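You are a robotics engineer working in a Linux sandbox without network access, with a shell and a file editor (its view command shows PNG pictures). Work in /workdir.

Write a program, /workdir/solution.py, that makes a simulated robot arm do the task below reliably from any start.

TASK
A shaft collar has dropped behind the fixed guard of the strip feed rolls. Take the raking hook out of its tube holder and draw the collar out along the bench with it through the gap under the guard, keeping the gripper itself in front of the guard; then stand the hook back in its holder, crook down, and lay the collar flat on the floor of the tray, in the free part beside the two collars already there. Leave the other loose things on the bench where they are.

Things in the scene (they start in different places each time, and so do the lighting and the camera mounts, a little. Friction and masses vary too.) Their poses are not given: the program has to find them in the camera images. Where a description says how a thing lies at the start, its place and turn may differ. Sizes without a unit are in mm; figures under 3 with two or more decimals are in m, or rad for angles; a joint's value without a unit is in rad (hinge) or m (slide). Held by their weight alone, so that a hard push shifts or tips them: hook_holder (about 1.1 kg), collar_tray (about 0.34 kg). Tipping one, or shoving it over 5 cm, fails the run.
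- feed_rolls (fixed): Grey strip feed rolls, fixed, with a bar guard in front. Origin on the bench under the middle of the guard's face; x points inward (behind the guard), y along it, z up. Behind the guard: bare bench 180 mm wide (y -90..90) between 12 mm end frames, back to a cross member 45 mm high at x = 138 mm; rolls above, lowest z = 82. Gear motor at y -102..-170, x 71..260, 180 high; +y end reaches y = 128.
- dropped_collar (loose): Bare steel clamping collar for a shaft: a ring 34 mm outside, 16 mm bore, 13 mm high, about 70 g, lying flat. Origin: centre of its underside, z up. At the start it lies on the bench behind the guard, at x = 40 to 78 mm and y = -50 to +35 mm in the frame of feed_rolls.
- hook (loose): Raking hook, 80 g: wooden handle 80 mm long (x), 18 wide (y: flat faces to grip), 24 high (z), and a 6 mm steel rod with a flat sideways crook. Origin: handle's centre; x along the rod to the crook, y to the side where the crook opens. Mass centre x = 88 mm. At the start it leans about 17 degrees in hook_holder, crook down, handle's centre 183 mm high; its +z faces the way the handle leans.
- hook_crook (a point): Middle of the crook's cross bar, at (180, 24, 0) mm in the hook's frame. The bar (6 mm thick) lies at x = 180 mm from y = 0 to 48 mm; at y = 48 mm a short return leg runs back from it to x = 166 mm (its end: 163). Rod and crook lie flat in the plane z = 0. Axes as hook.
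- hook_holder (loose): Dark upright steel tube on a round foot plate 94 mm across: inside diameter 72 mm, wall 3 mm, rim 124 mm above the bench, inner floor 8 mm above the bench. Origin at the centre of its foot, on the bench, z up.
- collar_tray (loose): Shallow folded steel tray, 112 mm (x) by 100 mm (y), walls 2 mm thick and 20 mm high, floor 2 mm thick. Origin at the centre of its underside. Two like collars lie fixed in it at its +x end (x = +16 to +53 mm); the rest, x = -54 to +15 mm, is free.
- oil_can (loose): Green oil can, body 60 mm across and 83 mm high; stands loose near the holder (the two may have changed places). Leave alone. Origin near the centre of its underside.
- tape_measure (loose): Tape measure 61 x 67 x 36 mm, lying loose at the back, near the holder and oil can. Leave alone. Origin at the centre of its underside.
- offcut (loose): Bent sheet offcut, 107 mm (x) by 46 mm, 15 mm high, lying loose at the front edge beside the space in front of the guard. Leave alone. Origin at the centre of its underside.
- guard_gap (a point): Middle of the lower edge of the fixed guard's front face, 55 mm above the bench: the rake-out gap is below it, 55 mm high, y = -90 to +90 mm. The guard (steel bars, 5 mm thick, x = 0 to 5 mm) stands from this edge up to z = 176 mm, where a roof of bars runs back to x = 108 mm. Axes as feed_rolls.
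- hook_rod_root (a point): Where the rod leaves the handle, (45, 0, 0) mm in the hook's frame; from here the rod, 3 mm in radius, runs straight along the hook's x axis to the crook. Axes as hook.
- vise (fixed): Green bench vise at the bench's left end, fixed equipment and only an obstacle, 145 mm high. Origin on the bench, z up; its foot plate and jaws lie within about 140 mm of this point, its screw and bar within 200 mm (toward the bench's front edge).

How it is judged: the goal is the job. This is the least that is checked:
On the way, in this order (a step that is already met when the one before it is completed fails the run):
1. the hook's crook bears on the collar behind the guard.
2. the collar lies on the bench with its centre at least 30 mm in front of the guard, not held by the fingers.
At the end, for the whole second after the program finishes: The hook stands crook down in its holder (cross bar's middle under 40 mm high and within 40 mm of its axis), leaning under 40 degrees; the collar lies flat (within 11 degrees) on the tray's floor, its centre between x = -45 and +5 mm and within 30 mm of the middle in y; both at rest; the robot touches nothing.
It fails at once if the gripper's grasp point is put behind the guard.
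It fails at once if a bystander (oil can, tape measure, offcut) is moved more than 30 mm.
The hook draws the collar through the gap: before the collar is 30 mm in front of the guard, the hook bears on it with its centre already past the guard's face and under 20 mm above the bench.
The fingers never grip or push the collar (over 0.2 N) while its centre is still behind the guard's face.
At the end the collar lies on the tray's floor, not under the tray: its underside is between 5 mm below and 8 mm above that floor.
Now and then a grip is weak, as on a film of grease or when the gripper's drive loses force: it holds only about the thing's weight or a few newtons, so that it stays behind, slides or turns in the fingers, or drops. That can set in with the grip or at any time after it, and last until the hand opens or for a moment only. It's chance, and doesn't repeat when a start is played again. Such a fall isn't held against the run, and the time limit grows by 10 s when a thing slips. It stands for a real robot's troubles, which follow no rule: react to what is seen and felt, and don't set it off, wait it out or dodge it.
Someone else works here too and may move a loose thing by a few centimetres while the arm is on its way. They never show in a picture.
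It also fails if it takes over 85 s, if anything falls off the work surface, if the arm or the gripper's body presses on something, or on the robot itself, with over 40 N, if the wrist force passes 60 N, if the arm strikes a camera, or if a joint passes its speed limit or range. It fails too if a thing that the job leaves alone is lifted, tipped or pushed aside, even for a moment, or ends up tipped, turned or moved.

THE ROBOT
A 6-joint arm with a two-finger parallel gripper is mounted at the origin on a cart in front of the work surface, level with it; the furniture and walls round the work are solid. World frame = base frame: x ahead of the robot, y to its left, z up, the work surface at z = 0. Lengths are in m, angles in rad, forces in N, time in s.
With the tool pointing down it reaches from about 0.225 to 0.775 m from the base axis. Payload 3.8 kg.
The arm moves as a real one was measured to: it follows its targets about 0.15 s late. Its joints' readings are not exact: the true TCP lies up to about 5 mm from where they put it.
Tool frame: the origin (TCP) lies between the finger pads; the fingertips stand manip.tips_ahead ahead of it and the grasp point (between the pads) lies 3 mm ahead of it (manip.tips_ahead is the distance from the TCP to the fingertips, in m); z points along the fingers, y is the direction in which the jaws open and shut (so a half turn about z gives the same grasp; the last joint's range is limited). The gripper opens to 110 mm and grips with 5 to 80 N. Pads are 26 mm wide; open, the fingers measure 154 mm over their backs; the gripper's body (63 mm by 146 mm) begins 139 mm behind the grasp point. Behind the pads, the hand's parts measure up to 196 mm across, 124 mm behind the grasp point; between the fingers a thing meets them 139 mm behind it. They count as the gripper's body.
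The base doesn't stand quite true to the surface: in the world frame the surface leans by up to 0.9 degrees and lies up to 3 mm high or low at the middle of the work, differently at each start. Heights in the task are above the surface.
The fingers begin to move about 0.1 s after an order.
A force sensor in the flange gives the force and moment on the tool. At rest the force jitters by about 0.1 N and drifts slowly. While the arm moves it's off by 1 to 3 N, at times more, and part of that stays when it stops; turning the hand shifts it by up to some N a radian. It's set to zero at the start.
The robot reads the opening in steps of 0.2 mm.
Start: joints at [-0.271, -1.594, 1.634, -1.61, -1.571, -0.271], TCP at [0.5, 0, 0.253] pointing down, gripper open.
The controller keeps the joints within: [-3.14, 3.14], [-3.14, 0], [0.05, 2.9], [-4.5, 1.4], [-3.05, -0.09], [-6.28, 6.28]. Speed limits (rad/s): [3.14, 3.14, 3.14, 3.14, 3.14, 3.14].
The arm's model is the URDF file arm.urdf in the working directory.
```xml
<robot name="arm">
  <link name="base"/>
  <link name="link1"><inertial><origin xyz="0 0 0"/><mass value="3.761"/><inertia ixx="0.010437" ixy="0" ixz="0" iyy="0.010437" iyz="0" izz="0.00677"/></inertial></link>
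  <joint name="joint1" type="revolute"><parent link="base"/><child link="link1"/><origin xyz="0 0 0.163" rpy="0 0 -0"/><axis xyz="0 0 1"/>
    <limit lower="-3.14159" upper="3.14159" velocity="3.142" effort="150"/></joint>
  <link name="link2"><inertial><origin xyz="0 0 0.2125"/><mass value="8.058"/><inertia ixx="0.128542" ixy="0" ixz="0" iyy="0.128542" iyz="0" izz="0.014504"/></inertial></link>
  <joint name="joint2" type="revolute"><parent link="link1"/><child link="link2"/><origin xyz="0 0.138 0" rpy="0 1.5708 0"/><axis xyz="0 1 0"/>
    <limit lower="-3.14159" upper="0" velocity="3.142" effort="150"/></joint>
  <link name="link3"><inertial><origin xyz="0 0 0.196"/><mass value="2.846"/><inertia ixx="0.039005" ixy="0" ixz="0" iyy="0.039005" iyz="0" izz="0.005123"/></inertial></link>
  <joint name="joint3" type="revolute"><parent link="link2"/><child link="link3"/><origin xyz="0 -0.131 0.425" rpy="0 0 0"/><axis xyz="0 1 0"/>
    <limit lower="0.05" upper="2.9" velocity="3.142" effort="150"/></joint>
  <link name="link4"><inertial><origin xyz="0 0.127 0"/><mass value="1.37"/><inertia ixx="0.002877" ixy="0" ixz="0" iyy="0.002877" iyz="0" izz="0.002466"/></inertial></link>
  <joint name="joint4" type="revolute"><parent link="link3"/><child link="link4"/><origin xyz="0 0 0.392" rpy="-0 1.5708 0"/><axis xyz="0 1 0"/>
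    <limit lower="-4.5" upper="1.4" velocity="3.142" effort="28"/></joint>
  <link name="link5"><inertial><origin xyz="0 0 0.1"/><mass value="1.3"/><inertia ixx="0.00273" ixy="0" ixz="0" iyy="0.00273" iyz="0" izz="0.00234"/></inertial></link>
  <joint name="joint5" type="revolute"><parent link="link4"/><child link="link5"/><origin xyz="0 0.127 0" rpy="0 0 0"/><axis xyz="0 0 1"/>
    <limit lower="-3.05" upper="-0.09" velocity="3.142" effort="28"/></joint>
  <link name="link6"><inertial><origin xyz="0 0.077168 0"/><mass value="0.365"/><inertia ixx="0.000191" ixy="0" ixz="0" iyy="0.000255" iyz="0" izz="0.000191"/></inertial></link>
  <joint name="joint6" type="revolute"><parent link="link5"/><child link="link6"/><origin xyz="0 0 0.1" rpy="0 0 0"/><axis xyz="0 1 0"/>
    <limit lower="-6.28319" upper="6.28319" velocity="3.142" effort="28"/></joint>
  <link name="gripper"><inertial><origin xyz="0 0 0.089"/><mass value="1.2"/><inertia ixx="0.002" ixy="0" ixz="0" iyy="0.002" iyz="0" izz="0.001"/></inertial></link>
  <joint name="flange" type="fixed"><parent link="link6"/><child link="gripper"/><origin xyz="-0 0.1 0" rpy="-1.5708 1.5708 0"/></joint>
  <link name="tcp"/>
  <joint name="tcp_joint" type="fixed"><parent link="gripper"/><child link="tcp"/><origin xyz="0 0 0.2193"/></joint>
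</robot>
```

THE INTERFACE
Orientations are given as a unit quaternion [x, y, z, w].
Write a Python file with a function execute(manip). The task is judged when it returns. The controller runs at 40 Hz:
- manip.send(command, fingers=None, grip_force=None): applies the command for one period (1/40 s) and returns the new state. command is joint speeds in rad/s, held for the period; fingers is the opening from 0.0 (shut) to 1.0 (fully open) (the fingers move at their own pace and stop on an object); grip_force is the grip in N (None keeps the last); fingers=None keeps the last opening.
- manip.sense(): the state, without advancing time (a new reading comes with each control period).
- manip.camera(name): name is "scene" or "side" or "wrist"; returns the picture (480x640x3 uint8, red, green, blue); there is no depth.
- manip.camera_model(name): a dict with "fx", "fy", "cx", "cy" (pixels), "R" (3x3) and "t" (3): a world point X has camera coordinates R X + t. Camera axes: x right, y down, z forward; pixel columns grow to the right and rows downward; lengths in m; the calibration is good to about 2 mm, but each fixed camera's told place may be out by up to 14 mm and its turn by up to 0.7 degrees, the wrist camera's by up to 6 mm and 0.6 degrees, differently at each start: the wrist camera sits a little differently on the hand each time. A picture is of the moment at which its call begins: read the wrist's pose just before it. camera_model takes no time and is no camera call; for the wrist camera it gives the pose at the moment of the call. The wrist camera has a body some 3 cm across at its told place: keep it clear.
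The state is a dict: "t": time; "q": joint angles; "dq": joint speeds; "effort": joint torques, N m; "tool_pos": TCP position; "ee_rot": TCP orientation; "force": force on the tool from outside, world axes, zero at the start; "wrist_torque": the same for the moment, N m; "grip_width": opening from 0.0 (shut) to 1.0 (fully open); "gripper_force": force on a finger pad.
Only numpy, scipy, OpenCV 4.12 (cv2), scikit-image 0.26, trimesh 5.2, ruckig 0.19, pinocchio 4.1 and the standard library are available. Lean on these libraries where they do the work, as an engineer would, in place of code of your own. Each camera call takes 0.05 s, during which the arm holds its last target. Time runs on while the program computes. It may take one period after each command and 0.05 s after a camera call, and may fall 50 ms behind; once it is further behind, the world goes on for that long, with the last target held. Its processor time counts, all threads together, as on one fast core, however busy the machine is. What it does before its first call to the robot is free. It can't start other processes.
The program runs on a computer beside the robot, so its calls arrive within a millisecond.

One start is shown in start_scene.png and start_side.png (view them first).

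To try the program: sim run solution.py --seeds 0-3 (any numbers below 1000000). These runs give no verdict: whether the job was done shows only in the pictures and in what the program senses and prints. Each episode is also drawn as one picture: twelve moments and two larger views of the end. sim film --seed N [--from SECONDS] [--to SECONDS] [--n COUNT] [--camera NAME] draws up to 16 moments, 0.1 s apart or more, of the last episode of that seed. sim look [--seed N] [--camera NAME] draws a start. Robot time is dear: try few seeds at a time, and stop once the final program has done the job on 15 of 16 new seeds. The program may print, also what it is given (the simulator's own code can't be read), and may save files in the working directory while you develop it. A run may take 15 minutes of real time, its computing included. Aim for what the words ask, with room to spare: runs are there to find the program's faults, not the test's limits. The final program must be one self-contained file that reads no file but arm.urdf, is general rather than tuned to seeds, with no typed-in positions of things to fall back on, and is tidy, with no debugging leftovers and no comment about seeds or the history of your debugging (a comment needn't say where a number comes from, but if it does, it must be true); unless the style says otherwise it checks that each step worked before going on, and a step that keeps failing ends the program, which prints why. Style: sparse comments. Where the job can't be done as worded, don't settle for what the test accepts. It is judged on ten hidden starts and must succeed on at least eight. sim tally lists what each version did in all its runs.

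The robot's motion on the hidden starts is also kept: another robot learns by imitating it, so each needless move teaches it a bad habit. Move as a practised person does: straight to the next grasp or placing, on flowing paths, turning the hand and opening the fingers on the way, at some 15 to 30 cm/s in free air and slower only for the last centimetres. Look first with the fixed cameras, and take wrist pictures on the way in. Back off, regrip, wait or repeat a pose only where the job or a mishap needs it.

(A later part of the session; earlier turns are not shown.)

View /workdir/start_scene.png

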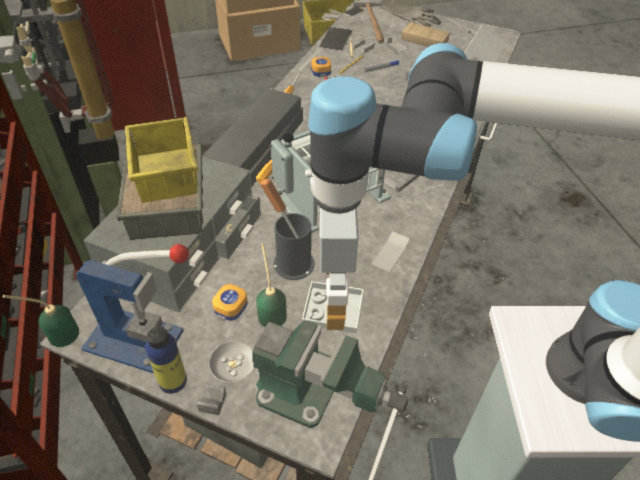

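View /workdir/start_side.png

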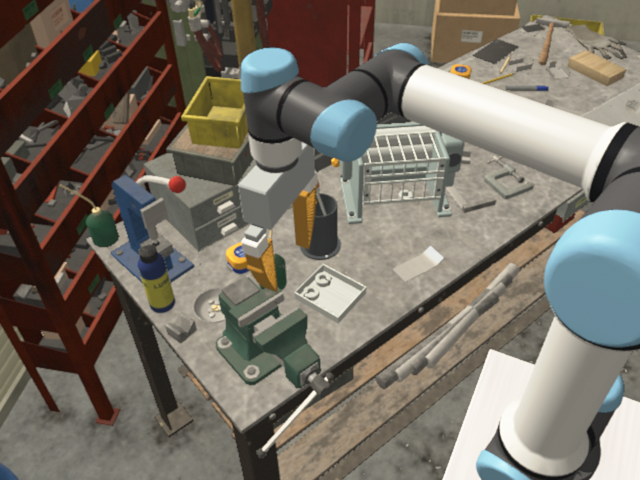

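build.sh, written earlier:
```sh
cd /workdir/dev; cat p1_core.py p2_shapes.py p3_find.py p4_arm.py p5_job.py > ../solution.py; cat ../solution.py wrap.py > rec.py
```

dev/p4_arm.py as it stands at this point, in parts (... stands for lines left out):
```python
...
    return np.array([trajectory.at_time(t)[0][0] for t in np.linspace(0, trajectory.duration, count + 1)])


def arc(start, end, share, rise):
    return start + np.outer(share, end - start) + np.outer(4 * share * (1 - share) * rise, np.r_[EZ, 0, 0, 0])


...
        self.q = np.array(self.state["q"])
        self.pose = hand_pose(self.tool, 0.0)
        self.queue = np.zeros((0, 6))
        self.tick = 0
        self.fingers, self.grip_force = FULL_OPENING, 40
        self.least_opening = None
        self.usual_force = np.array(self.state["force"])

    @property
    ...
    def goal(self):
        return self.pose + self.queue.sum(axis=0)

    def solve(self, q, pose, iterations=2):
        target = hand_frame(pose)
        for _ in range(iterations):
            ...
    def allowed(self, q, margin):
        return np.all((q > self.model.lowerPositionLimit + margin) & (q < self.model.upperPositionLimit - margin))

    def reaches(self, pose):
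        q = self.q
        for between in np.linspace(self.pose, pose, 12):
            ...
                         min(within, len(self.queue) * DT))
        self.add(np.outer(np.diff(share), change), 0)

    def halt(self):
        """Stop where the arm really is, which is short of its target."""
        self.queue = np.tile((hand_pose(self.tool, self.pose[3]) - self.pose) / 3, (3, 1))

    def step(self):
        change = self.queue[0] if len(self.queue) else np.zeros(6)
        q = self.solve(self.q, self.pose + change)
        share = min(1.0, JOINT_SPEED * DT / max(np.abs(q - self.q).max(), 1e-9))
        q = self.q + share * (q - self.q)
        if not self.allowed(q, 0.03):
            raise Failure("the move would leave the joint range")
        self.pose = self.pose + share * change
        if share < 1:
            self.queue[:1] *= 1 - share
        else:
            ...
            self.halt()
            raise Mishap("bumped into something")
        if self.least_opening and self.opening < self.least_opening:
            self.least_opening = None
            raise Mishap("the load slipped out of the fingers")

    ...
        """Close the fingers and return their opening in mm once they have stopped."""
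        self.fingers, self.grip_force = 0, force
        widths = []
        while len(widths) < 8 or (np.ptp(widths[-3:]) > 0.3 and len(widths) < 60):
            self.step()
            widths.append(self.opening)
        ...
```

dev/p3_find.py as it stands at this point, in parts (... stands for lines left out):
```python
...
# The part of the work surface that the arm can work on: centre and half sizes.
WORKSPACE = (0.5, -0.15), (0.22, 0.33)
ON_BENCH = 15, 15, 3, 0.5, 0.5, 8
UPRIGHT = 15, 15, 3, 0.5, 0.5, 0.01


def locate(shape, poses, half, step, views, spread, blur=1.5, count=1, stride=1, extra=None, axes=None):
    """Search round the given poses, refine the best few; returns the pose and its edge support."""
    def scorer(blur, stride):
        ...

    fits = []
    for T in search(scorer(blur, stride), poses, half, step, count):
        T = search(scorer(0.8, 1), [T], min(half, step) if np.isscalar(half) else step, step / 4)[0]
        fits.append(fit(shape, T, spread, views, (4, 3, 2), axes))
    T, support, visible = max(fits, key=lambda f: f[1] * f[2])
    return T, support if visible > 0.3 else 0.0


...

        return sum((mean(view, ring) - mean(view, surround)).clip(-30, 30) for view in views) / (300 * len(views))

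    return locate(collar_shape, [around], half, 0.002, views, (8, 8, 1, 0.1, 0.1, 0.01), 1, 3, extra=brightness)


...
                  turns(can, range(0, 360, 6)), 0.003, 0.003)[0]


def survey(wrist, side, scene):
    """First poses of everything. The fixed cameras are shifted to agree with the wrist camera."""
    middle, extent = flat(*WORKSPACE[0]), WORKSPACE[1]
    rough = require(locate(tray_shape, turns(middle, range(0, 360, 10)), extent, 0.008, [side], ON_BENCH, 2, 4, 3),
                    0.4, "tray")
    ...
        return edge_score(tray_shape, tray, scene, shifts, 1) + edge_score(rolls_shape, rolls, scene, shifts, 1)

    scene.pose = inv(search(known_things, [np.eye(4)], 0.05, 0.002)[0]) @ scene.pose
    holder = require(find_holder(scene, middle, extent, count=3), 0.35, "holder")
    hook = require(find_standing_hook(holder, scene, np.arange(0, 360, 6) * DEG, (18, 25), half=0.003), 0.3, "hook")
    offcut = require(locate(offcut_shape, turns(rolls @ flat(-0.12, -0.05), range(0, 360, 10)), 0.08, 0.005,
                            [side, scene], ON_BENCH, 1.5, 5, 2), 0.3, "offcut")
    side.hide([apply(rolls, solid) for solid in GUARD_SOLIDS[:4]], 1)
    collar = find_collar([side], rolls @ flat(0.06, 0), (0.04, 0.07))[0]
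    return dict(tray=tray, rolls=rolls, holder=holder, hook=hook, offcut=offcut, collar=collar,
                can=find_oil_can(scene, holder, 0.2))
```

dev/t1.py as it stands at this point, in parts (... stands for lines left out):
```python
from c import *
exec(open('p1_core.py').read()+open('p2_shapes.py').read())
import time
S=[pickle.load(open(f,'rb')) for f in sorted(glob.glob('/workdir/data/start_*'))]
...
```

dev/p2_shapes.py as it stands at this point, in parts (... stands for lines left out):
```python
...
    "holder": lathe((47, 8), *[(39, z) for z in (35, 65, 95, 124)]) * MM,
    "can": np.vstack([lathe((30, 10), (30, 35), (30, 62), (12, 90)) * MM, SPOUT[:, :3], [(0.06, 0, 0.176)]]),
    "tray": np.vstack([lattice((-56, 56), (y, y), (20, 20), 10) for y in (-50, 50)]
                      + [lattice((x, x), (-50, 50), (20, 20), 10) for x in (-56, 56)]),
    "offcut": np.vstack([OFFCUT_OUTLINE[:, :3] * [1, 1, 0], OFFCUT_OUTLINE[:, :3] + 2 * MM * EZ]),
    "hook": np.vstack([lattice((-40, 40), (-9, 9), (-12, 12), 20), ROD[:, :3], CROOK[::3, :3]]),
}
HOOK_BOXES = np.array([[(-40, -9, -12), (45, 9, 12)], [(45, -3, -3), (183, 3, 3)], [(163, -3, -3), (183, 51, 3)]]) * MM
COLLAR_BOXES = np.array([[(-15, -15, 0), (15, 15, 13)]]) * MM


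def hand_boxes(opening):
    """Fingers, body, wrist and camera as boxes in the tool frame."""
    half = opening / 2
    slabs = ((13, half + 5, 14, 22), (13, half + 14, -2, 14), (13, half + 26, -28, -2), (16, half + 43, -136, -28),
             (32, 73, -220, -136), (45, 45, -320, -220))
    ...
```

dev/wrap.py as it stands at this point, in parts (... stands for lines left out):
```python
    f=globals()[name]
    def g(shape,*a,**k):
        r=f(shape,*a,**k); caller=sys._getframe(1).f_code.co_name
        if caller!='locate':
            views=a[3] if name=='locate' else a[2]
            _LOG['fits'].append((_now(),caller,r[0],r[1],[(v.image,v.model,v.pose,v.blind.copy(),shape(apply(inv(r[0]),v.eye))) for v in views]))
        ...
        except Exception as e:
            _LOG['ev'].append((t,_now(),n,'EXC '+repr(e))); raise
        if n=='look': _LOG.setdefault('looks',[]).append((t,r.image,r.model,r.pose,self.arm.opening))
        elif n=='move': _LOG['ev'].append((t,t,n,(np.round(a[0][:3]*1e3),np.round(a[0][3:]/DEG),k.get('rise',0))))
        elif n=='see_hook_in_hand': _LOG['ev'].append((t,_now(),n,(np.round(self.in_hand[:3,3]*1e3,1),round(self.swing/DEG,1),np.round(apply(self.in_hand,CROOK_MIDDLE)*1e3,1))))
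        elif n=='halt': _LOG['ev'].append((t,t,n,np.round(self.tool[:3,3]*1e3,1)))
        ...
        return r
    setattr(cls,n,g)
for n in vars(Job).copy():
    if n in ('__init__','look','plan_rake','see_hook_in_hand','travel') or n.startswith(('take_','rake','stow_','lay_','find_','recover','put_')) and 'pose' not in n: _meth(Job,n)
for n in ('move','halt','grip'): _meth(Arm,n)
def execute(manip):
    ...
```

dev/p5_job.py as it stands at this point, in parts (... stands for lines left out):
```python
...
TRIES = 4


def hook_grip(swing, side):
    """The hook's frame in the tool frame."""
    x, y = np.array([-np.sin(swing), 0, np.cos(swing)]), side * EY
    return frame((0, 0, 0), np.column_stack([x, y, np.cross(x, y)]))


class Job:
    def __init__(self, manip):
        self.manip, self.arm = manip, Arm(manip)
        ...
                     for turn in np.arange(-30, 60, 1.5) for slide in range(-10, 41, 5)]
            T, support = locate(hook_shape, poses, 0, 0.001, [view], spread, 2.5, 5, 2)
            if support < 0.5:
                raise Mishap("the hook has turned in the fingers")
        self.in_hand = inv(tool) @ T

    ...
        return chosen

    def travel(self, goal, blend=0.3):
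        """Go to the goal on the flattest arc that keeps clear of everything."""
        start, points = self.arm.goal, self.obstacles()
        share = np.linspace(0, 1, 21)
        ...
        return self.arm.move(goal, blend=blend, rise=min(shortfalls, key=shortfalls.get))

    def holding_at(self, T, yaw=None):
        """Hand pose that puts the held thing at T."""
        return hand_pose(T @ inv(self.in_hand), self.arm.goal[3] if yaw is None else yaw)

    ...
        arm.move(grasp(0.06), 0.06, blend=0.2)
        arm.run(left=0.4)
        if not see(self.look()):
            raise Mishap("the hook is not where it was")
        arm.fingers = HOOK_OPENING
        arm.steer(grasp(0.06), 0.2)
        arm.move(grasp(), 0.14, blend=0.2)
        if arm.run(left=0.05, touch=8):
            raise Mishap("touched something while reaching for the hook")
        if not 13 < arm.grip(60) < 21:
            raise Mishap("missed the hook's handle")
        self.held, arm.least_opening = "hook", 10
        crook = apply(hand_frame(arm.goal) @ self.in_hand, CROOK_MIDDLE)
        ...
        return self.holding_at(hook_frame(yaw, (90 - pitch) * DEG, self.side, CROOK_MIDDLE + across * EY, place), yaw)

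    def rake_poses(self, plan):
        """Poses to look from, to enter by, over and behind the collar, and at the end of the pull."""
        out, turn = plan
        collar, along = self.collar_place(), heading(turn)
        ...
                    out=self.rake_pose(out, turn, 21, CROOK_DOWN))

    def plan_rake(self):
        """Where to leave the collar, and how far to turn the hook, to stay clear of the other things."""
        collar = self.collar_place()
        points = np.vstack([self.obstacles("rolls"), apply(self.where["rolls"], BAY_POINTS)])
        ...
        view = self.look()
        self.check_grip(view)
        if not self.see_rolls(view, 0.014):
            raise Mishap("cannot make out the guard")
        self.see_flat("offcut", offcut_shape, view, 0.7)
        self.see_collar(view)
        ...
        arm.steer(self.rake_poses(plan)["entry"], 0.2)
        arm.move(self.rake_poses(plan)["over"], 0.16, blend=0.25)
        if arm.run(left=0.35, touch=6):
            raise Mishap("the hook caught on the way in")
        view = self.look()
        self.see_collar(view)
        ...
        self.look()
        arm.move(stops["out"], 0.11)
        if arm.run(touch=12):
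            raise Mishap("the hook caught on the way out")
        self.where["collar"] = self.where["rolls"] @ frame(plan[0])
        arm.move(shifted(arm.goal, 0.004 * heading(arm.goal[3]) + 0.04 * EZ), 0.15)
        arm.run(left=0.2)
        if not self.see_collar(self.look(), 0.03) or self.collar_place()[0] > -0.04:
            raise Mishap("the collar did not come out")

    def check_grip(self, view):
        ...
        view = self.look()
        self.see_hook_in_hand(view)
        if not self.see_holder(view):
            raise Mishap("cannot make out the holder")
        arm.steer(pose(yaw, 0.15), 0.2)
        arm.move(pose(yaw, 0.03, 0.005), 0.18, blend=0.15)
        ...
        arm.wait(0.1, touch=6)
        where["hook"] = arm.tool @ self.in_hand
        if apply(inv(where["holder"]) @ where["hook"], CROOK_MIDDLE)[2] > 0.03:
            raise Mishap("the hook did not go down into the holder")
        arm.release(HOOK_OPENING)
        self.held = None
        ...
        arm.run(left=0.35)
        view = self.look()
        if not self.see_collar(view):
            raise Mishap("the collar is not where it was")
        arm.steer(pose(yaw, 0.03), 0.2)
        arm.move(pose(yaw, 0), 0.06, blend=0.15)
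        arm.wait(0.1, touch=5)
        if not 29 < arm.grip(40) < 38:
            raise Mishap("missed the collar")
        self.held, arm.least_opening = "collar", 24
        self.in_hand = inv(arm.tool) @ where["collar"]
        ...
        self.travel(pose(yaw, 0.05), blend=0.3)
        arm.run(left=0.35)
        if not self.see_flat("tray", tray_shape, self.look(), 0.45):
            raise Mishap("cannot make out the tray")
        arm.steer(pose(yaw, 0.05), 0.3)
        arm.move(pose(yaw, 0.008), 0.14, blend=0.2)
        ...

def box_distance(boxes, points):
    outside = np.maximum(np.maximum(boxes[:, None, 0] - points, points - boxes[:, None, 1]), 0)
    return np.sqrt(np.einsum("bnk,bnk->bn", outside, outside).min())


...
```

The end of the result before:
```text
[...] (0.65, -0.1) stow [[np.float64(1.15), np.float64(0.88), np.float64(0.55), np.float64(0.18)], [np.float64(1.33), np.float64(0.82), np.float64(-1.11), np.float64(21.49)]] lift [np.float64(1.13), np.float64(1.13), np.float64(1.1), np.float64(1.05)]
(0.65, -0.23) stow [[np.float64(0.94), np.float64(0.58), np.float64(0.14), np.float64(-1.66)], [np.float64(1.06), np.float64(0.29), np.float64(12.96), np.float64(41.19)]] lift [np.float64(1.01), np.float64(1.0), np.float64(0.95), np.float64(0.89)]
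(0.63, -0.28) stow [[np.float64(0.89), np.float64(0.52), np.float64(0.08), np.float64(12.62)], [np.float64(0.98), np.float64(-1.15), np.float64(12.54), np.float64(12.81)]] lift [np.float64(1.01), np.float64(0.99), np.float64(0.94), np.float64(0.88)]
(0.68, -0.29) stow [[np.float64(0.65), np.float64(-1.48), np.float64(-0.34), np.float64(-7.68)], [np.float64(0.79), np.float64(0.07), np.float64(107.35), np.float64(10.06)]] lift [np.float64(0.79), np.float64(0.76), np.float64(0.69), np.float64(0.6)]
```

```bash
cd /workdir/dev; python - <<'E'
s=open('p4_arm.py').read()
i=s.index('    def reaches'); j=s.index('    def add')
s=s[:i]+'''    def strain(self, poses):
        """Cost of going through the poses: zero when easy, over one at the edge of the arm's range."""
        q, last, worst = self.q, self.pose, 0.0
        for pose in poses:
            for between in np.linspace(last, pose, 2 + int(np.abs((pose - last) * [16, 16, 16, 3, 5, 5]).max()))[1:]:
                q = self.solve(q, between, 3)
                if not self.allowed(q, 0.08):
                    return np.inf
            last, worst = pose, max(worst, (0.75 - q[2]) / 0.5, (q[2] - 2.62) / 0.25)
        return worst ** 2

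'''+s[j:]
i=s.index('    def halt'); j=s.index('    def step')
s=s[:i]+'''    def halt(self):
        """Stop where the arm really is, which is short of its target."""
        self.queue = np.outer((0.6, 0.4), hand_pose(self.tool, self.pose[3]) - self.pose)
        self.queue[:, :3] -= 0.0002 * unit(self.rate[:3])
        self.rate = np.zeros(6)

    def brake(self):
        if self.rate.any():
            self.queue = np.outer(np.linspace(1, 0, 9)[1:], self.rate)
        self.wait(0.25)

'''+s[j:]
s=s.replace("        self.tick = 0\n","        self.rate, self.tick = np.zeros(6), 0\n")
s=s.replace("        self.pose = self.pose + share * change\n","        self.pose, self.rate = self.pose + share * change, share * change\n")
s=s.replace('''            self.least_opening = None
            raise Mishap("the load slipped out of the fingers")''','''            self.least_opening = None
            raise Mishap("the load slipped out of the fingers")''')
s=s.replace('''        while len(widths) < 8 or (np.ptp(widths[-3:]) > 0.3 and len(widths) < 60):''','''        while len(widths) < 8 or (np.ptp(widths[-3:]) > 0.5 and len(widths) < 60):''')
s=s.replace('''def arc(start, end, share, rise):
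    return start + np.outer(share, end - start) + np.outer(4 * share * (1 - share) * rise, np.r_[EZ, 0, 0, 0])''','''def arc(start, end, share, bulge):
    return start + np.outer(share, end - start) + np.outer(4 * share * (1 - share), np.r_[bulge, 0, 0, 0])''').replace("rise=0.0","bulge=(0, 0, 0)").replace(", rise)",", bulge)")
open('p4_arm.py','w').write(s)

s=open('p3_find.py').read()
s=s.replace('''def locate(shape, poses, half, step, views, spread, blur=1.5, count=1, stride=1, extra=None, axes=None):''','''def locate(shape, poses, half, step, views, spread, blur=1.5, count=1, stride=1, extra=None, axes=None):''')
s=s.replace("return T, support if visible > 0.3 else 0.0","return T, support * min(1.0, visible / 0.35)")
s=s.replace('''        T = search(scorer(0.8, 1), [T], min(half, step) if np.isscalar(half) else step, step / 4)[0]''','''        T = search(scorer(0.8, 1), [T], min(np.max(half), step), step / 4)[0]''')
i=s.index('def survey')
s=s[:i]+'''def find_lying_hook(views, around, half, count):
    """The hook lying on the bench, or propped up on something, either way up."""
    flanks = np.vstack([HANDLE_CORE[1::2] + 0.024 * s * EY for s in (-1, 1)] + [(-0.06, 0, 0), (0.06, 0, 0)])

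    def wood(T, shifts):
        return sum(mean_under(v.wood, v, HANDLE_CORE)(T, shifts) - 1.5 * mean_under(v.wood, v, flanks)(T, shifts)
                   for v in views) / len(views)

    level = [T for z in (0.012, 0.035) for T in turns(frame(z * EZ) @ around, range(0, 180, 15))]
    found = []
    for handle in search(wood, level, half, 0.008, count):
        poses = [hook_frame(azimuth(handle[:, 0]) + (flip + turn) * DEG, (90 - pitch) * DEG, side, (0, 0, 0), handle[:3, 3])
                 for side in (-1, 1) for flip in (0, 180) for pitch in (-10, 3, 12) for turn in range(-12, 13, 3)]
        found.append(locate(hook_shape, poses, 0.012, 0.004, views, (10, 10, 4, 4, 4, 6), 2, 4, 2, wood))
    return max(found, key=lambda f: f[1])


def survey_hook(scene):
    holder = require(find_holder(scene, flat(*WORKSPACE[0]), WORKSPACE[1], count=3), 0.35, "holder")
    hook = find_standing_hook(holder, scene, np.arange(0, 360, 6) * DEG, (19, 25), half=0.003)
    return dict(holder=holder, hook=require(hook, 0.3, "hook"))


def survey_bench(wrist, side, scene):
    """Tray, rolls, offcut and collar. The fixed cameras are shifted to agree with the wrist camera."""
'''+s[s.index('    middle, extent = flat'):]
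i=s.index('    holder = require(find_holder(scene, middle'); j=s.index('    offcut = require')
s=s[:i]+s[j:]
s=s.replace('''    return dict(tray=tray, rolls=rolls, holder=holder, hook=hook, offcut=offcut, collar=collar,
                can=find_oil_can(scene, holder, 0.2))''','''    return dict(tray=tray, rolls=rolls, offcut=offcut, collar=collar)''')
s=s.replace("    return locate(collar_shape, [around], half, 0.002, views, (8, 8, 1, 0.1, 0.1, 0.01), 1, 3, extra=brightness)","    return locate(collar_shape, [around], half, 0.002, views, LEVEL, 1, 4, extra=brightness)")
s=s.replace("UPRIGHT = 15, 15, 3, 0.5, 0.5, 0.01\n","UPRIGHT = 15, 15, 3, 0.5, 0.5, 0.01\nLEVEL = 8, 8, 0.7, 0.1, 0.1, 0.01\n")
open('p3_find.py','w').write(s)
s=open('p2_shapes.py').read()
s=s.replace('''                      + [lattice((x, x), (-50, 50), (20, 20), 10) for x in (-56, 56)]),''','''                      + [lattice((x, x), (-50, 50), (20, 20), 10) for x in (-56, 56)]
                      + [circle(17, 15, 10, centre)[:, :3] for centre in TRAY_COLLARS]),''')
open('p2_shapes.py','w').write(s)
s=open('wrap.py').read().replace("k.get('rise',0)","np.round(np.array(k.get('bulge',0))*1e3)").replace("'put_')","'put_','lift_','measure_')")
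open('wrap.py','w').write(s)
E
cat > p5_job.py <<'E'
# ---------------------------------------------------------------- the job

GRIP_SWING = 38 * DEG                    # angle between the fingers and the hook's rod
RAKE_SWINGS = 27 * DEG, 56 * DEG         # the range of that angle that will do for raking
CROOK_CLEAR, CROOK_DOWN = 0.024, 0.004   # heights of the crook over the collar and when raking
TIP_HEIGHT = 0.003                       # fingertips over the bench when gripping something on it
COLLAR_TILT = 7 * DEG
HOOK_OPENING, COLLAR_OPENING = 46, 58
TRAY_SPOT = np.array([-20, 0, 2]) * MM
TRIES = 5


def hook_grip(swing, side):
    """The hook's frame in the tool frame."""
    x, y = np.array([-np.sin(swing), 0, np.cos(swing)]), side * EY
    return frame((0, 0, 0), np.column_stack([x, y, np.cross(x, y)]))


def backed_off(pose, distance):
    return shifted(pose, -distance * hand_frame(pose)[:3, 2])


def box_distance(boxes, points):
    outside = np.maximum(np.maximum(boxes[:, None, 0] - points, points - boxes[:, None, 1]), 0)
    return np.sqrt(np.einsum("bnk,bnk->bn", outside, outside).min())


class Job:
    def __init__(self, manip):
        self.manip, self.arm = manip, Arm(manip)
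        self.where = {}          # world frame of each thing
        self.fixed = {}          # corrected poses of the fixed cameras
        self.mount = None        # the wrist camera's frame in the tool frame
        self.held = None
        self.in_hand = None      # the held thing's frame in the tool frame
        self.hook_stands = True
        self.hook_slipped = False
        self.collar_is_out = False

    def run(self):
        self.survey()
        self.attempt("rake the collar out", self.get_collar_out, self.recover_hook)
        self.attempt("stand the hook in its holder", self.put_hook_back, self.recover_hook)
        self.attempt("lay the collar in the tray", self.put_collar_away, self.recover_collar)

    def attempt(self, name, step, recover):
        for trial in range(TRIES):
            try:
                if trial:
                    self.arm.brake()
                    recover()
                return step()
            except Mishap as mishap:
                print(f"{self.arm.state['t']:.1f} s, trying to {name}: {mishap}")
        self.arm.brake()
        raise Failure(f"could not {name} in {TRIES} tries")

    def get_collar_out(self):
        if self.held and not self.can_rake:
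            self.stow_hook()
        if not self.collar_is_out:
            if not self.held:
                self.take_hook()
            self.rake()

    def put_hook_back(self):
        if not self.held and not self.hook_stands:
            self.take_hook()
        if self.held:
            self.stow_hook()

    def put_collar_away(self):
        if not self.held and not self.collar_in_place:
            self.take_collar()
        if self.held:
            self.lay_collar()

    # ---- what is known

    @property
    def side(self):
        return np.sign(self.in_hand[1, 1])

    @property
    def swing(self):
        return np.arctan2(-self.in_hand[0, 0], self.in_hand[2, 0])

    @property
    def can_rake(self):
        return RAKE_SWINGS[0] < self.swing < RAKE_SWINGS[1] and self.in_hand[:3, 3] @ self.in_hand[:3, 0] < 0.025

    @property
    def inward(self):
        return azimuth(self.where["rolls"][:, 0])

    @property
    def collar_in_place(self):
        x, y, _ = self.place("collar", "tray")
        return -0.041 < x < 0.001 and abs(y) < 0.026

    def place(self, name, reference):
        return apply(inv(self.where[reference]), self.where[name][:3, 3])

    def crook_at(self, pose):
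        return apply(hand_frame(pose) @ self.in_hand, CROOK_MIDDLE)

    def holding_at(self, T, yaw):
        """Hand pose that puts the held thing at T."""
        return hand_pose(T @ inv(self.in_hand), yaw)

    # ---- seeing

    def look(self):
        tool, opening = self.arm.sense()
        image, model = self.manip.camera("wrist"), self.manip.camera_model("wrist")
        pace.reset()
        view = View(image, model, tool @ self.mount)
        view.hide([apply(tool, solid) for solid in finger_solids(opening)])
        return view

    def look_from(self, name):
        image, model = self.manip.camera(name), self.manip.camera_model(name)
        pace.reset()
        return View(image, model, self.fixed.get(name, told_pose(model)))

    def tool_in(self, view):
        return view.pose @ inv(self.mount)

    def update(self, name, found, least):
        if found[1] >= least:
            self.where[name] = found[0]
        return found[1] >= least

    def survey(self):
        """Find the hook, set off toward it, and work out the rest of the bench on the way."""
        arm, where = self.arm, self.where
        self.mount = inv(arm.tool) @ told_pose(self.manip.camera_model("wrist"))
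        wrist, side, scene = self.look(), self.look_from("side"), self.look_from("scene")
        self.mount = calibrate_wrist(wrist.image, wrist.model, self.mount, arm.opening)
        wrist.pose, told = arm.tool @ self.mount, scene.pose
        where.update(survey_hook(scene))
        self.in_hand = hook_grip(GRIP_SWING, -1)
        grasp = self.holding_at(where["hook"], 0.0)
        turned = azimuth(np.array(WORKSPACE[0]) - side.eye[:2])
        grasp[3] = min(grasp[3] + 2 * np.pi * np.arange(-1, 2), key=lambda y: abs(y) + 1.3 * abs(y - turned))
        arm.move(backed_off(grasp, 0.09))
        pace.step = arm.step

        where.update(survey_bench(wrist, side, scene))
        for name in ("holder", "hook"):
            where[name] = scene.pose @ inv(told) @ where[name]
        where["can"] = find_oil_can(scene, where["holder"], 0.2)
        self.fixed = dict(side=side.pose, scene=scene.pose)

    def see_holder(self, view):
        before = self.where["holder"]
        seen = self.update("holder", find_holder(view, before, 0.055, 0.004, 2), 0.5)
        if self.hook_stands:
            self.where["hook"] = frame(self.where["holder"][:3, 3] - before[:3, 3]) @ self.where["hook"]
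        return seen

    def see_standing_hook(self, view, anew=False):
        hook = self.where["hook"]
        if anew:
            options = np.arange(0, 360, 5) * DEG, (13, 19, 25), (-1, 1), 0.006
        else:
            side = np.sign(hook[:3, 2] @ (hook[:3, 0] * [1, 1, 0]))
            options = azimuth(-hook[:, 0]) + np.arange(-32, 33, 4) * DEG, (15, 20, 25), (side,), 0.003
        return self.see_holder(view) and self.update(
            "hook", find_standing_hook(self.where["holder"], view, *options), 0.55)

    def see_lying_hook(self, view):
        x, y, _ = self.where["hook"][:3, 3]
        return self.update("hook", find_lying_hook([view], flat(x, y, self.where["rolls"][2, 3]), 0.04, 1), 0.5)

    def see_rolls(self, view):
        before = self.where["rolls"]
        seen = self.update("rolls", locate(rolls_shape, turns(before, (-2, 0, 2)), 0.024, 0.003, [view],
                                           (8, 8, 5, 0.5, 0.5, 2), 1.5, 3), 0.55)
        self.where["collar"] = self.where["rolls"] @ inv(before) @ self.where["collar"]
        return seen

    def see_flat(self, name, shape, view, least):
        """Confirm a loose flat thing where it was, or else search the surroundings for it."""
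        T, support, visible = fit(shape, self.where[name], ON_BENCH, [view], (5, 3, 2))
        found = T, support * min(1.0, visible / 0.35)
        if found[1] < 0.75:
            found = max(found, locate(shape, turns(self.where[name], range(-24, 25, 6)), 0.05, 0.004,
                                      [view], ON_BENCH, 2, 3, 2), key=lambda f: f[1])
        return self.update(name, found, least)

    def hide_load(self, view):
        if self.held:
            T = self.tool_in(view) @ self.in_hand
            view.hide([apply(T, solid) for solid in LOAD_SOLIDS[self.held]], 1)

    def see_collar(self, view, half=0.05, least=0.6):
        rolls, tray = self.where["rolls"], self.where["tray"]
        view.hide([apply(rolls, solid) for solid in GUARD_SOLIDS], 1)
        view.hide([apply(tray, circle(16, 15, 12, centre)[:, :3]) for centre in TRAY_COLLARS], 1)
        self.hide_load(view)
        x, y, _ = self.place("collar", "rolls")
        in_tray = self.place("collar", "tray")
        on_floor = np.all(np.abs(in_tray[:2]) < (0.056, 0.05))
        around = tray @ flat(*in_tray[:2], TRAY_SPOT[2]) if on_floor else rolls @ flat(x, y)
        T, support, visible = fit(collar_shape, around, LEVEL, [view], (4, 2, 2))
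        if support > 0.8 and visible > 0.2:
            return self.update("collar", (T, support), least)
        return self.update("collar", find_collar([view], around, half), least)

    def see_hook_in_hand(self, view):
        """Measure the hook in the fingers; returns how far its crook has moved there."""
        tool, before = self.tool_in(view), self.in_hand
        T, support, _ = fit(hook_shape, tool @ before, (2, 1, 2, 1, 2, 0.7), [view], (8, 4, 2))
        if support < 0.55 or fit(lambda eye: CROOK, T, [0.01] * 6, [view], (2,))[1] < 0.4:
            T, support = find_held_hook([view], tool, self.side, range(-14, 62, 2))
            if support < 0.55:
                self.hook_slipped = True
                raise Mishap("the hook has turned out of sight in the fingers")
        self.in_hand = inv(tool) @ T
        moved = np.linalg.norm(apply(self.in_hand, CROOK_MIDDLE) - apply(before, CROOK_MIDDLE))
        self.hook_slipped |= moved > 0.025
        return moved

    # ---- planning

    def obstacles(self, *ignored):
        return np.vstack([apply(self.where[name], points) for name, points in OBSTACLE_POINTS.items()
                          if name not in ignored and name != self.held])

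    def clearance(self, pose, points, opening=None, loaded=True):
        """Distance from the hand and its load to the nearest of the points."""
        pace()
        local = apply(inv(hand_frame(pose)), points)
        gap = box_distance(hand_boxes(opening or self.arm.opening), local)
        if self.held and loaded:
            gap = min(gap, box_distance(LOAD_BOXES[self.held], apply(inv(self.in_hand), local)))
        return gap

    def crowding(self, poses, points, **hand):
        """Zero with 25 mm to spare at every pose, one on contact."""
        return max(0, 1 - min(self.clearance(pose, points, **hand) for pose in poses) / 0.025) ** 2

    def cheapest(self, options, cost_of, *penalties):
        chosen, lowest = None, np.inf
        for option in sorted(options, key=cost_of):
            cost = cost_of(option)
            for penalty in penalties:
                if cost < lowest:
                    cost += penalty(option)
            if cost < lowest:
                chosen, lowest = option, cost
        if chosen is None:
            raise Failure("no suitable pose is within the arm's reach")
        return chosen

    def travel(self, goal, blend=0.3):
        """Go to the goal on the flattest arc that keeps clear of everything."""
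        start, points = self.arm.goal, self.obstacles()
        share = np.linspace(0, 1, 19)[1:-1]
        first, last = (0.8 * self.clearance(pose, points) for pose in (start, goal))
        wanted = np.minimum(0.025, np.minimum(first + 0.06 * share, last + 0.06 * (1 - share)))

        def shortfall(bulge):
            worst = 0.0
            for pose, gap in zip(arc(start, goal, share, bulge), wanted):
                worst = max(worst, 1 - self.clearance(pose, points) / gap)
                if worst > 0.9:
                    break
            return 4 * worst ** 2

        bulges = [rise * EZ - away * heading(self.inward) for rise in (0, 0.025, 0.05, 0.08, 0.11, 0.15)
                  for away in (0, 0.03, 0.06)]
        bulge = self.cheapest(bulges, lambda b: 3 * np.linalg.norm(b), shortfall,
                              lambda b: 0.5 * self.arm.strain(arc(start, goal, share[::3], b)))
        return self.arm.move(goal, blend=blend, bulge=bulge)

    # ---- taking the hook

    def take_hook(self):
        arm, where = self.arm, self.where
        if self.hook_stands:
            side = np.sign(where["hook"][:3, 2] @ (where["hook"][:3, 0] * [1, 1, 0]))
            self.in_hand, see = hook_grip(GRIP_SWING, side), self.see_standing_hook
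        else:
            self.in_hand, see = self.plan_bench_grip(), self.see_lying_hook
        under_way = len(arm.queue) > 0 and self.first_approach
        yaw = self.holding_at(where["hook"], arm.goal[3] if under_way else self.inward)[3]
        self.first_approach = False

        def grasp(back=0.0):
            pose = self.holding_at(where["hook"], yaw)
            lowest_tip = apply(hand_frame(pose), box((-13, 13), (-23, 23), (22,)))[:, 2].min()
            return backed_off(shifted(pose, max(0, where["rolls"][2, 3] + TIP_HEIGHT - lowest_tip) * EZ), back)

        if under_way:
            arm.steer(grasp(0.085), 1.0)
        else:
            self.travel(grasp(0.085))
        arm.fingers = HOOK_OPENING + 20
        arm.run(left=0.45)
        if see(self.look()):
            arm.steer(grasp(0.085))
        arm.move(grasp(0.055), 0.06, blend=0.3)
        arm.run(left=0.4)
        if not see(self.look()):
            raise Mishap("the hook is not where it was")
        arm.fingers = HOOK_OPENING
        arm.steer(grasp(0.055), 0.2)
        arm.move(grasp(), 0.14 if self.hook_stands else 0.05, blend=0.2)
        if arm.run(left=0.05, touch=6):
            raise Mishap("touched something while reaching for the hook")
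        if not 13 < arm.grip(60) < 21:
            raise Mishap("missed the hook's handle")
        self.held, arm.least_opening, self.hook_slipped = "hook", 10, False
        self.in_hand = inv(hand_frame(grasp())) @ where["hook"]
        if self.hook_stands:
            arm.move(shifted(arm.goal, apply(where["holder"], 0.155 * EZ) - self.crook_at(arm.goal)), 0.22)
        else:
            self.lift_crook_clear()
        self.hook_stands = False

    def plan_bench_grip(self):
        hook, points = self.where["hook"], self.obstacles("hook")

        def poses(swing):
            pose = shifted(hand_pose(hook @ inv(grips[swing]), self.inward), 0.016 * EZ)
            return [backed_off(pose, 0.085), pose]

        grips = {swing: hook_grip(swing * DEG, np.sign(hook[2, 2])) for swing in (42, 50, 60, 70)}
        return grips[self.cheapest(grips, lambda swing: swing / 100, lambda swing: self.arm.strain(poses(swing)),
                                   lambda swing: self.crowding(poses(swing), points, opening=HOOK_OPENING))]

    def lift_crook_clear(self):
        """From low down: draw the crook out from under the guard, then raise the hand over it."""
        arm, rolls = self.arm, self.where["rolls"]
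        x, y, z = apply(inv(rolls), self.crook_at(arm.goal))
        arm.move(shifted(arm.goal, max(CROOK_CLEAR - z, 0) * EZ), 0.08)
        if x > -0.04 and abs(y) < 0.09 and z < 0.055:
            arm.move(shifted(arm.goal, -(x + 0.045) * heading(self.inward)), 0.12, blend=0.1)
        crook, yaw = self.crook_at(arm.goal), arm.goal[3]
        for swing in np.arange(arm.goal[4] + self.swing - 22 * DEG, 25 * DEG, -22 * DEG):
            crook = crook + 0.015 * EZ
            arm.move(self.holding_at(hook_frame(yaw, swing, self.side, CROOK_MIDDLE, crook), yaw), blend=0.3)

    # ---- raking

    def rake_pose(self, collar, turn, pitch, height, across=0.0):
        """Hand pose with the crook round a collar whose place is given in the frame of the rolls."""
        yaw = self.inward + turn
        place = apply(self.where["rolls"], (collar[0], collar[1], height)) + 0.02 * heading(yaw)
        return self.holding_at(hook_frame(yaw, (90 - pitch) * DEG, self.side, CROOK_MIDDLE + across * EY, place), yaw)

    def rake_poses(self, plan):
        """Poses to look from, to enter by, over and behind the collar, and at the end of the pull."""
        out, turn = plan
        along = heading(turn)
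        behind = self.place("collar", "rolls") + 0.011 * along
        entry = behind - along * max(behind[0] + 0.04, 0.04) / along[0]
        pitch = np.clip(np.arctan2(0.018, max(behind[0] + 0.025, 0.01)) / DEG, 8, 13)
        return dict(view=self.rake_pose(entry - 0.01 * along, turn, 11, 0.17, 0.005),
                    entry=self.rake_pose(entry, turn, 13, CROOK_CLEAR + 0.006, 0.005),
                    over=self.rake_pose(behind, turn, pitch, CROOK_CLEAR, 0.005),
                    down=self.rake_pose(behind, turn, pitch + 6, CROOK_DOWN, 0.005),
                    out=self.rake_pose(out, turn, 21, CROOK_DOWN))

    def plan_rake(self):
        """Where to leave the collar, and how far to turn the hook, to stay clear of the other things."""
        rolls, collar = self.where["rolls"], self.place("collar", "rolls")
        around, in_lane = self.obstacles(), np.vstack([self.obstacles("rolls"), apply(rolls, BAY_POINTS)])

        def slant(plan):
            pull = np.arctan2(collar[1] - plan[0][1], max(collar[0] - plan[0][0], 0.03))
            return 0.4 * pull ** 2 + 0.6 * (pull - plan[1]) ** 2

        def grasp_room(plan):
            pose = self.over_collar(apply(rolls, plan[0]), self.inward, COLLAR_TILT, 0)
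            return self.crowding([pose], around, opening=COLLAR_OPENING, loaded=False)

        def lane_room(plan):
            stops = self.rake_poses(plan)
            return (self.crowding([stops["entry"], *np.linspace(stops["down"], stops["out"], 5)], in_lane)
                    + 0.5 * self.arm.strain([stops["entry"], stops["out"]]))

        plans = product([np.array([-0.06, y, 0]) for y in np.arange(-0.04, 0.061, 0.01)], np.arange(-10, 21, 5) * DEG)
        return self.cheapest(plans, slant, grasp_room, lane_room)

    def check_rake_grip(self, view):
        self.see_hook_in_hand(view)
        if not self.can_rake:
            raise Mishap("the hook has turned too far in the fingers to rake with")

    def rake(self):
        arm = self.arm
        lifted = arm.tick + len(arm.queue)
        plan = self.plan_rake()
        arrival = self.travel(self.rake_poses(plan)["view"], blend=0.25)
        for tick in (lifted, (lifted + arrival) // 2):
            arm.run(until=tick)
            self.check_rake_grip(self.look())
        arm.steer(self.rake_poses(plan)["view"])
        arm.move(self.rake_poses(plan)["entry"], 0.17, blend=0.4)
        arm.run(until=arrival - 2)
        view = self.look()
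        self.check_rake_grip(view)
        self.hide_load(view)
        if not self.see_rolls(view):
            raise Mishap("cannot make out the guard")
        self.see_flat("offcut", offcut_shape, view, 0.7)
        self.see_collar(view, least=0.7)
        plan = self.plan_rake()
        arm.steer(self.rake_poses(plan)["entry"])

        arm.run(left=0.15)
        self.check_rake_grip(self.look())
        arm.steer(self.rake_poses(plan)["entry"], 0.2)
        arm.move(self.rake_poses(plan)["over"], 0.16, blend=0.25)
        if arm.run(left=0.3, touch=7):
            raise Mishap("the hook caught on the way in")
        self.see_collar(self.look(), least=0.75)
        arm.steer(self.rake_poses(plan)["over"], 0.2)
        arm.move(self.rake_poses(plan)["down"], 0.06, blend=0.1)
        arm.move(self.rake_poses(plan)["out"], 0.12, blend=0.05)
        if arm.run(left=0.1, touch=12):
            raise Mishap("the hook caught on the way out")

        self.where["collar"] = self.where["rolls"] @ frame(plan[0])
        arm.move(shifted(arm.goal, 0.004 * heading(arm.goal[3]) + 0.045 * EZ), 0.12, blend=0.05)
        arm.run(left=0.25)
        view = self.look()
        self.see_hook_in_hand(view)
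        self.collar_is_out = self.see_collar(view, 0.03) and self.place("collar", "rolls")[0] < -0.04
        if not self.collar_is_out:
            raise Mishap("the collar did not come out")

    # ---- putting the hook back

    def stow_hook(self):
        """A hook that has slipped may hang loose, so it goes in upright and is leant over inside."""
        arm, where = self.arm, self.where
        lean = 0 if self.hook_slipped else 13

        def pose(yaw, height, forward=0.0, lean=lean):
            place = apply(where["holder"], height * EZ) + forward * heading(yaw)
            return self.holding_at(hook_frame(yaw, lean * DEG, self.side, CROOK_MIDDLE, place), yaw)

        def check(view):
            if -12 * DEG < self.swing < RAKE_SWINGS[1] and self.see_hook_in_hand(view) > 0.015:
                self.hook_slipped = True
                raise Mishap("the hook has turned in the fingers")
            self.hide_load(view)
            return self.see_holder(view)

        now, points = arm.goal[3], self.obstacles("holder")
        yaw = self.cheapest(now + np.arange(-180, 181, 15) * DEG, lambda y: 0.15 * (y - now) ** 2,
                            lambda y: arm.strain([pose(y, 0.155)]),
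                            lambda y: self.crowding([pose(y, 0.15), pose(y, 0.013, 0.007, 13)], points,
                                                    opening=HOOK_OPENING))
        begin = arm.tick + len(arm.queue)
        arrival = self.travel(pose(yaw, 0.155))
        arm.run(until=(begin + arrival) // 2)
        view = self.look()
        check(view)
        self.see_flat("tray", tray_shape, view, 0.65)
        arm.steer(pose(yaw, 0.155))
        arm.run(left=0.05)
        if not check(self.look()):
            raise Mishap("cannot make out the holder")
        arm.steer(pose(yaw, 0.15), 0.2)
        if self.hook_slipped:
            arm.move(pose(yaw, 0.115), 0.035, blend=0.1)
        arm.move(pose(yaw, 0.03, 0.005), 0.17, blend=0.15)
        arm.move(pose(yaw, 0.013, 0.007, 13), 0.05, blend=0.25)
        arm.wait(0.05, touch=6)
        if apply(inv(where["holder"]), self.crook_at(arm.goal))[2] > 0.05:
            arm.move(pose(yaw, 0.16), 0.15)
            arm.run()
            raise Mishap("the hook did not go down into the holder")
        where["hook"] = hook_frame(yaw, 15 * DEG, self.side, CROOK_MIDDLE, self.crook_at(arm.goal))
        arm.release(HOOK_OPENING)
        self.held, self.hook_stands = None, True
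        arm.move(backed_off(arm.goal, 0.075), 0.2)
        arm.run(left=0.35)
        view = self.look()
        if mean_under(view.wood, view, HANDLE_CORE)(where["hook"], grid((0, 0), 0.04, 0.004)).max() < 0.6:
            raise Mishap("the hook is not standing in the holder")

    # ---- after a mishap with the hook

    def recover_hook(self):
        arm = self.arm
        if self.held and arm.least_opening is None:
            self.held = None
        if self.held:
            self.measure_held_hook()
        else:
            self.find_loose_hook()
        if not self.collar_is_out:
            self.find_collar_at_guard()

    def measure_held_hook(self):
        arm = self.arm
        if arm.goal[2] < 0.16:
            self.lift_crook_clear()
            arm.move(shifted(arm.goal, max(0, 0.24 - arm.goal[2]) * EZ), blend=0.3)
            arm.wait(0.2)
        try:
            self.see_hook_in_hand(self.look())
            return
        except Mishap:
            pass
        arm.move(shifted(arm.goal, max(0, 0.34 - arm.goal[2]) * EZ))
        place = apply(self.where["rolls"], (-0.17, 0.03, 0.34))
        side_on = min(self.inward + np.array([-1, 1]) * np.pi / 2, key=lambda y: abs(y - arm.goal[3]))
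        arm.move(np.r_[place, side_on, -20 * DEG, 0], blend=0.3)
        arm.wait(0.4)
        views = [self.look()] + [align_on_fingers(self.look_from(name), arm.tool, arm.opening) for name in self.fixed]
        T, support = find_held_hook(views, arm.tool, self.side, range(-70, 100, 2))
        if support < 0.35:
            raise Mishap("cannot make out the hook in the fingers")
        self.in_hand = inv(arm.tool) @ T

    def find_loose_hook(self):
        arm, where = self.arm, self.where
        arm.release(HOOK_OPENING + 20)
        near_holder = np.linalg.norm((arm.goal[:3] - where["holder"][:3, 3])[:2]) < 0.12
        if arm.goal[2] < 0.25:
            arm.move(backed_off(arm.goal, 0.07), 0.2)
        if not near_holder:
            arm.move(shifted(arm.goal, max(0, 0.27 - arm.goal[2]) * EZ), blend=0.3)
        arm.wait(0.3)
        self.hook_stands = True
        if near_holder and self.see_standing_hook(self.look(), anew=True):
            return
        scene = self.look_from("scene")
        if self.see_standing_hook(scene, anew=True) and wood_under_handle([scene])(where["hook"], np.zeros((1, 1, 3))) > 0.6:
            return
        self.hook_stands = False
        views = [self.look(), scene, self.look_from("side")]
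        middle = flat(*WORKSPACE[0], where["rolls"][2, 3])
        if not self.update("hook", find_lying_hook(views, middle, (0.28, 0.36), 3), 0.35):
            arm.move(shifted(arm.goal, max(0, 0.3 - arm.goal[2]) * EZ))
            arm.move(np.r_[apply(where["rolls"], (-0.17, 0.03, 0.32)), arm.goal[3], 0, 0], blend=0.3)
            arm.run()
            raise Mishap("cannot find the hook")

    def find_collar_at_guard(self):
        rolls, side = self.where["rolls"], self.look_from("side")
        side.hide([apply(rolls, solid) for solid in GUARD_SOLIDS[:4]], 1)
        if self.update("collar", find_collar([side], rolls @ flat(0.01, 0), (0.1, 0.075)), 0.8):
            self.collar_is_out = self.place("collar", "rolls")[0] < -0.045

    # ---- the collar

    def over_collar(self, place, yaw, tilt, height):
        """Hand pose with the fingertips `height` above where they grip a collar lying at `place`."""
        tips = place + (TIP_HEIGHT + 0.008 * np.sin(tilt) + height) * EZ
        return backed_off(np.r_[tips, yaw, tilt, 0], self.manip.tips_ahead)

    def take_collar(self):
        arm, where = self.arm, self.where

        def pose(grip, height):
            return self.over_collar(where["collar"][:3, 3], *grip, height)

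        def plan(yaw):
            points = self.obstacles()
            grips = product(yaw + np.arange(-90, 91, 10) * DEG, (COLLAR_TILT, 16 * DEG))
            return self.cheapest(grips, lambda g: 0.3 * (g[0] - yaw) ** 2 + g[1],
                                 lambda g: self.crowding([pose(g, 0.05), pose(g, 0)], points, opening=opening))

        opening = COLLAR_OPENING if np.abs(self.place("collar", "tray")[:2]).max() > 0.09 else 46
        clear = arm.tick + len(arm.queue)
        grip = plan(self.inward)
        self.travel(pose(grip, 0.1), blend=0.25)
        arm.move(pose(grip, 0.03), 0.13, blend=0.35)
        arm.run(until=clear + 8)
        arm.fingers = opening
        arm.run(left=0.4)
        if not self.see_collar(self.look(), least=0.45):
            raise Mishap("the collar is not where it was")
        if self.place("collar", "rolls")[0] > -0.025 and abs(self.place("collar", "rolls")[1]) < 0.11:
            raise Failure("the collar lies too close to the guard to be gripped")
        grip = plan(grip[0])
        arm.steer(pose(grip, 0.03), 0.2)
        arm.move(pose(grip, 0), 0.07, blend=0.15)
        arm.run(touch=4)
        if not 26 < arm.grip(30) < 38:
            raise Mishap("missed the collar")
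        self.held, arm.least_opening = "collar", 20
        self.in_hand = inv(hand_frame(arm.goal)) @ where["collar"]
        arm.move(shifted(arm.goal, 0.045 * EZ), 0.2)

    def lay_collar(self):
        arm, where = self.arm, self.where
        now, tilt = arm.goal[3:5]

        def pose(yaw, height):
            pose = np.r_[apply(where["tray"], TRAY_SPOT + height * EZ), yaw, tilt, 0]
            return shifted(pose, -hand_frame(pose)[:3, :3] @ self.in_hand[:3, 3])

        square, points = now + wrap(azimuth(where["tray"][:, 0]) - now), self.obstacles("tray")
        yaw = self.cheapest(square + np.arange(-90, 91, 15) * DEG,
                            lambda y: 0.04 * (y - now) ** 2 + 0.3 * np.sin(y - square) ** 2,
                            lambda y: self.crowding([pose(y, 0.05), pose(y, 0)], points, opening=46))
        self.travel(pose(yaw, 0.055))
        arm.run(left=0.25)
        view = self.look()
        self.hide_load(view)
        if not self.see_flat("tray", tray_shape, view, 0.45):
            raise Mishap("cannot make out the tray")
        arm.steer(pose(yaw, 0.055), 0.3)
        arm.move(pose(yaw, 0.005), 0.13, blend=0.2)
        arm.move(pose(yaw, -0.004), 0.011, blend=0.12)
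        arm.run(left=0.9)
        arm.wait(0.1, touch=3)
        arm.release(46)
        self.held, where["collar"] = None, where["tray"] @ frame(TRAY_SPOT)
        arm.move(shifted(arm.goal, 0.08 * EZ), 0.2)
        arm.wait(0.1)
        if not (self.see_collar(self.look(), 0.02, 0.3) and self.collar_in_place):
            raise Mishap("the collar is not in its place in the tray")

    def recover_collar(self):
        arm, where = self.arm, self.where
        if self.held and arm.least_opening:
            arm.move(shifted(arm.goal, max(0, 0.12 - arm.goal[2]) * EZ))
            return
        if self.held:
            self.held, where["collar"] = None, flat(*arm.tool[:2, 3])
        arm.release(COLLAR_OPENING)
        for height, half in ((0.11, 0.06), (0.25, 0.14)):
            if arm.goal[2] < height:
                arm.move(shifted(arm.goal, (height - arm.goal[2]) * EZ))
                arm.run(left=0.3)
                arm.fingers = FULL_OPENING if height > 0.2 else COLLAR_OPENING + 20
                arm.wait(0.25)
            view = self.look()
            self.see_flat("tray", tray_shape, view, 0.6)
            if self.see_collar(view, half, 0.45):
                return
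        raise Mishap("cannot find the collar")


def execute(manip):
    try:
        Job(manip).run()
    except (Failure, Mishap) as error:
        print("Stopped:", error)
    finally:
        pace.step = None
E
python - <<'E'
s=open('p5_job.py').read()
s=s.replace("        self.hook_stands = True\n        self.hook_slipped","        self.first_approach = True\n        self.hook_stands = True\n        self.hook_slipped")
open('p5_job.py','w').write(s)
s=open('p4_arm.py').read()
s=s.replace('''    def solve(self''','''    def sense(self):
        self.state = self.manip.sense()
        return self.tool, self.opening

    def solve(self''')
open('p4_arm.py','w').write(s)
s=open('p2_shapes.py').read()
i=s.index('HOOK_BOXES ='); j=s.index('\n\ndef hand_boxes')
s=s[:i]+'''LOAD_BOXES = {
    "hook": np.array([[(-40, -9, -12), (45, 9, 12)], [(45, -3, -3), (183, 3, 3)],
                      [(175, -3, -3), (183, 51, 3)], [(163, 43, -3), (183, 51, 3)]]) * MM,
    "collar": np.array([[(-16, -16, 0), (16, 16, 13)]]) * MM,
}
LOAD_SOLIDS = {name: [box(*(corners.T / MM)) for corners in boxes] for name, boxes in LOAD_BOXES.items()}
'''+s[j:]
open('p2_shapes.py','w').write(s)
s=open('p3_find.py').read()
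s=s.replace('''def survey_hook''','''def find_held_hook(views, tool, side, swings):
    """The hook between the pads, where it can only turn and slide in their plane."""
    poses = [tool @ hook_grip(swing * DEG, side) @ frame((slide * MM, 0, sag * MM))
             for sag in (-12, -6, 0, 6, 12) for slide in range(-10, 41, 5) for swing in swings]
    rows = [hook_shape(apply(inv(poses[len(poses) // 2]), view.eye)) for view in views]
    return None


def align_on_fingers(view, tool, opening):
    """Shift a fixed camera so that it agrees with the arm about where the fingers are."""
    points = np.array([(x, s * (opening / 2 + y), z) for s in (-1, 1) for x in (-11, 11)
                       for back, z in FINGER_BACK for y in (1, back - 2)]) * MM
    orange = cv2.GaussianBlur(view.orange, (0, 0), 1)
    view.pose = tool @ inv(search(mean_under(orange, view, points), [tool], 0.02, 0.001)[0]) @ view.pose
    return view


def survey_hook''')
i=s.index('    poses = [tool @ hook_grip'); j=s.index('\n\ndef align_on')
s=s[:i]+'''    slides = [np.array([slide, 0, sag]) * MM for sag in range(-12, 13, 4) for slide in range(-12, 41, 4)]
    candidates = []
    for swing in swings:
        pace()
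        T = tool @ hook_grip(swing * DEG, side)
        shifts = (slides @ T[:3, :3].T)[:, None]
        scores = 0.5 * wood_under_handle(views)(T, shifts) + sum(
            edge_score(hook_shape, T, view, shifts, 2) for view in views) / len(views)
        candidates.append((scores.max(), frame(shifts[scores.argmax(), 0]) @ T))
    candidates.sort(key=lambda candidate: -candidate[0])
    fits = [fit(hook_shape, T, (4, 1, 4, 1, 3, 0.7), views) for _, T in candidates[:6]]
    return max(fits, key=lambda f: f[1] * f[2])[:2]
'''+s[j:]
s=s.replace('''def find_held_hook''','''def hook_grip(swing, side):
    """The hook's frame in the tool frame."""
    x, y = np.array([-np.sin(swing), 0, np.cos(swing)]), side * EY
    return frame((0, 0, 0), np.column_stack([x, y, np.cross(x, y)]))


def find_held_hook''')
open('p3_find.py','w').write(s)
s=open('p5_job.py').read()
i=s.index('def hook_grip'); j=s.index('def backed_off'); s=s[:i]+s[j:]
open('p5_job.py','w').write(s)
s=open('wrap.py').read().replace("if caller!='locate':","if caller not in ('locate','<listcomp>','find_held_hook'):").replace("'__init__','look'","'survey','look'")
open('wrap.py','w').write(s)
E
sh build.sh; rm ../data/run_*; cd ..; sim run dev/rec.py --seeds 1-4
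```

```text
seed 1: ran (33.74 s, 0.19 s of it while the program computed)
  peaks (forces smoothed over 0.04 s; joint_speed as a share of its limit): {'wrist_N': 8.09, 'joint_speed': 0.55}
  printed:
    5.5 s, trying to rake the collar out: the load slipped out of the fingers
    9.9 s, trying to rake the collar out: the load slipped out of the fingers
    log 0.5573 t 32.2
seed 2: ran (23.95 s, 0.12 s of it while the program computed)
  peaks (forces smoothed over 0.04 s; joint_speed as a share of its limit): {'wrist_N': 7.49, 'joint_speed': 0.62}; upsets: ['collar_tray was moved 19 mm at 7.2 s']
  printed:
    log 0.5190 t 22.5
seed 3: ran (25.27 s, 0.27 s of it while the program computed)
  peaks (forces smoothed over 0.04 s; joint_speed as a share of its limit): {'wrist_N': 2.36, 'joint_speed': 0.56}; upsets: ['collar_tray was moved 25 mm at 1.1 s']
  printed:
    log 0.5258 t 23.8
seed 4: ran (25.61 s, 0.73 s of it while the program computed)
  peaks (forces smoothed over 0.04 s; joint_speed as a share of its limit): {'wrist_N': 12.62, 'joint_speed': 0.55}
  printed:
    log 0.5318 t 24.1
seed 1 drawn, picture: /workdir/pics/film_28_1.png
seed 2 drawn, picture: /workdir/pics/film_28_2.png
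seed 3 drawn, picture: /workdir/pics/film_28_3.png
seed 4 drawn, picture: /workdir/pics/film_28_4.png
4 run
```

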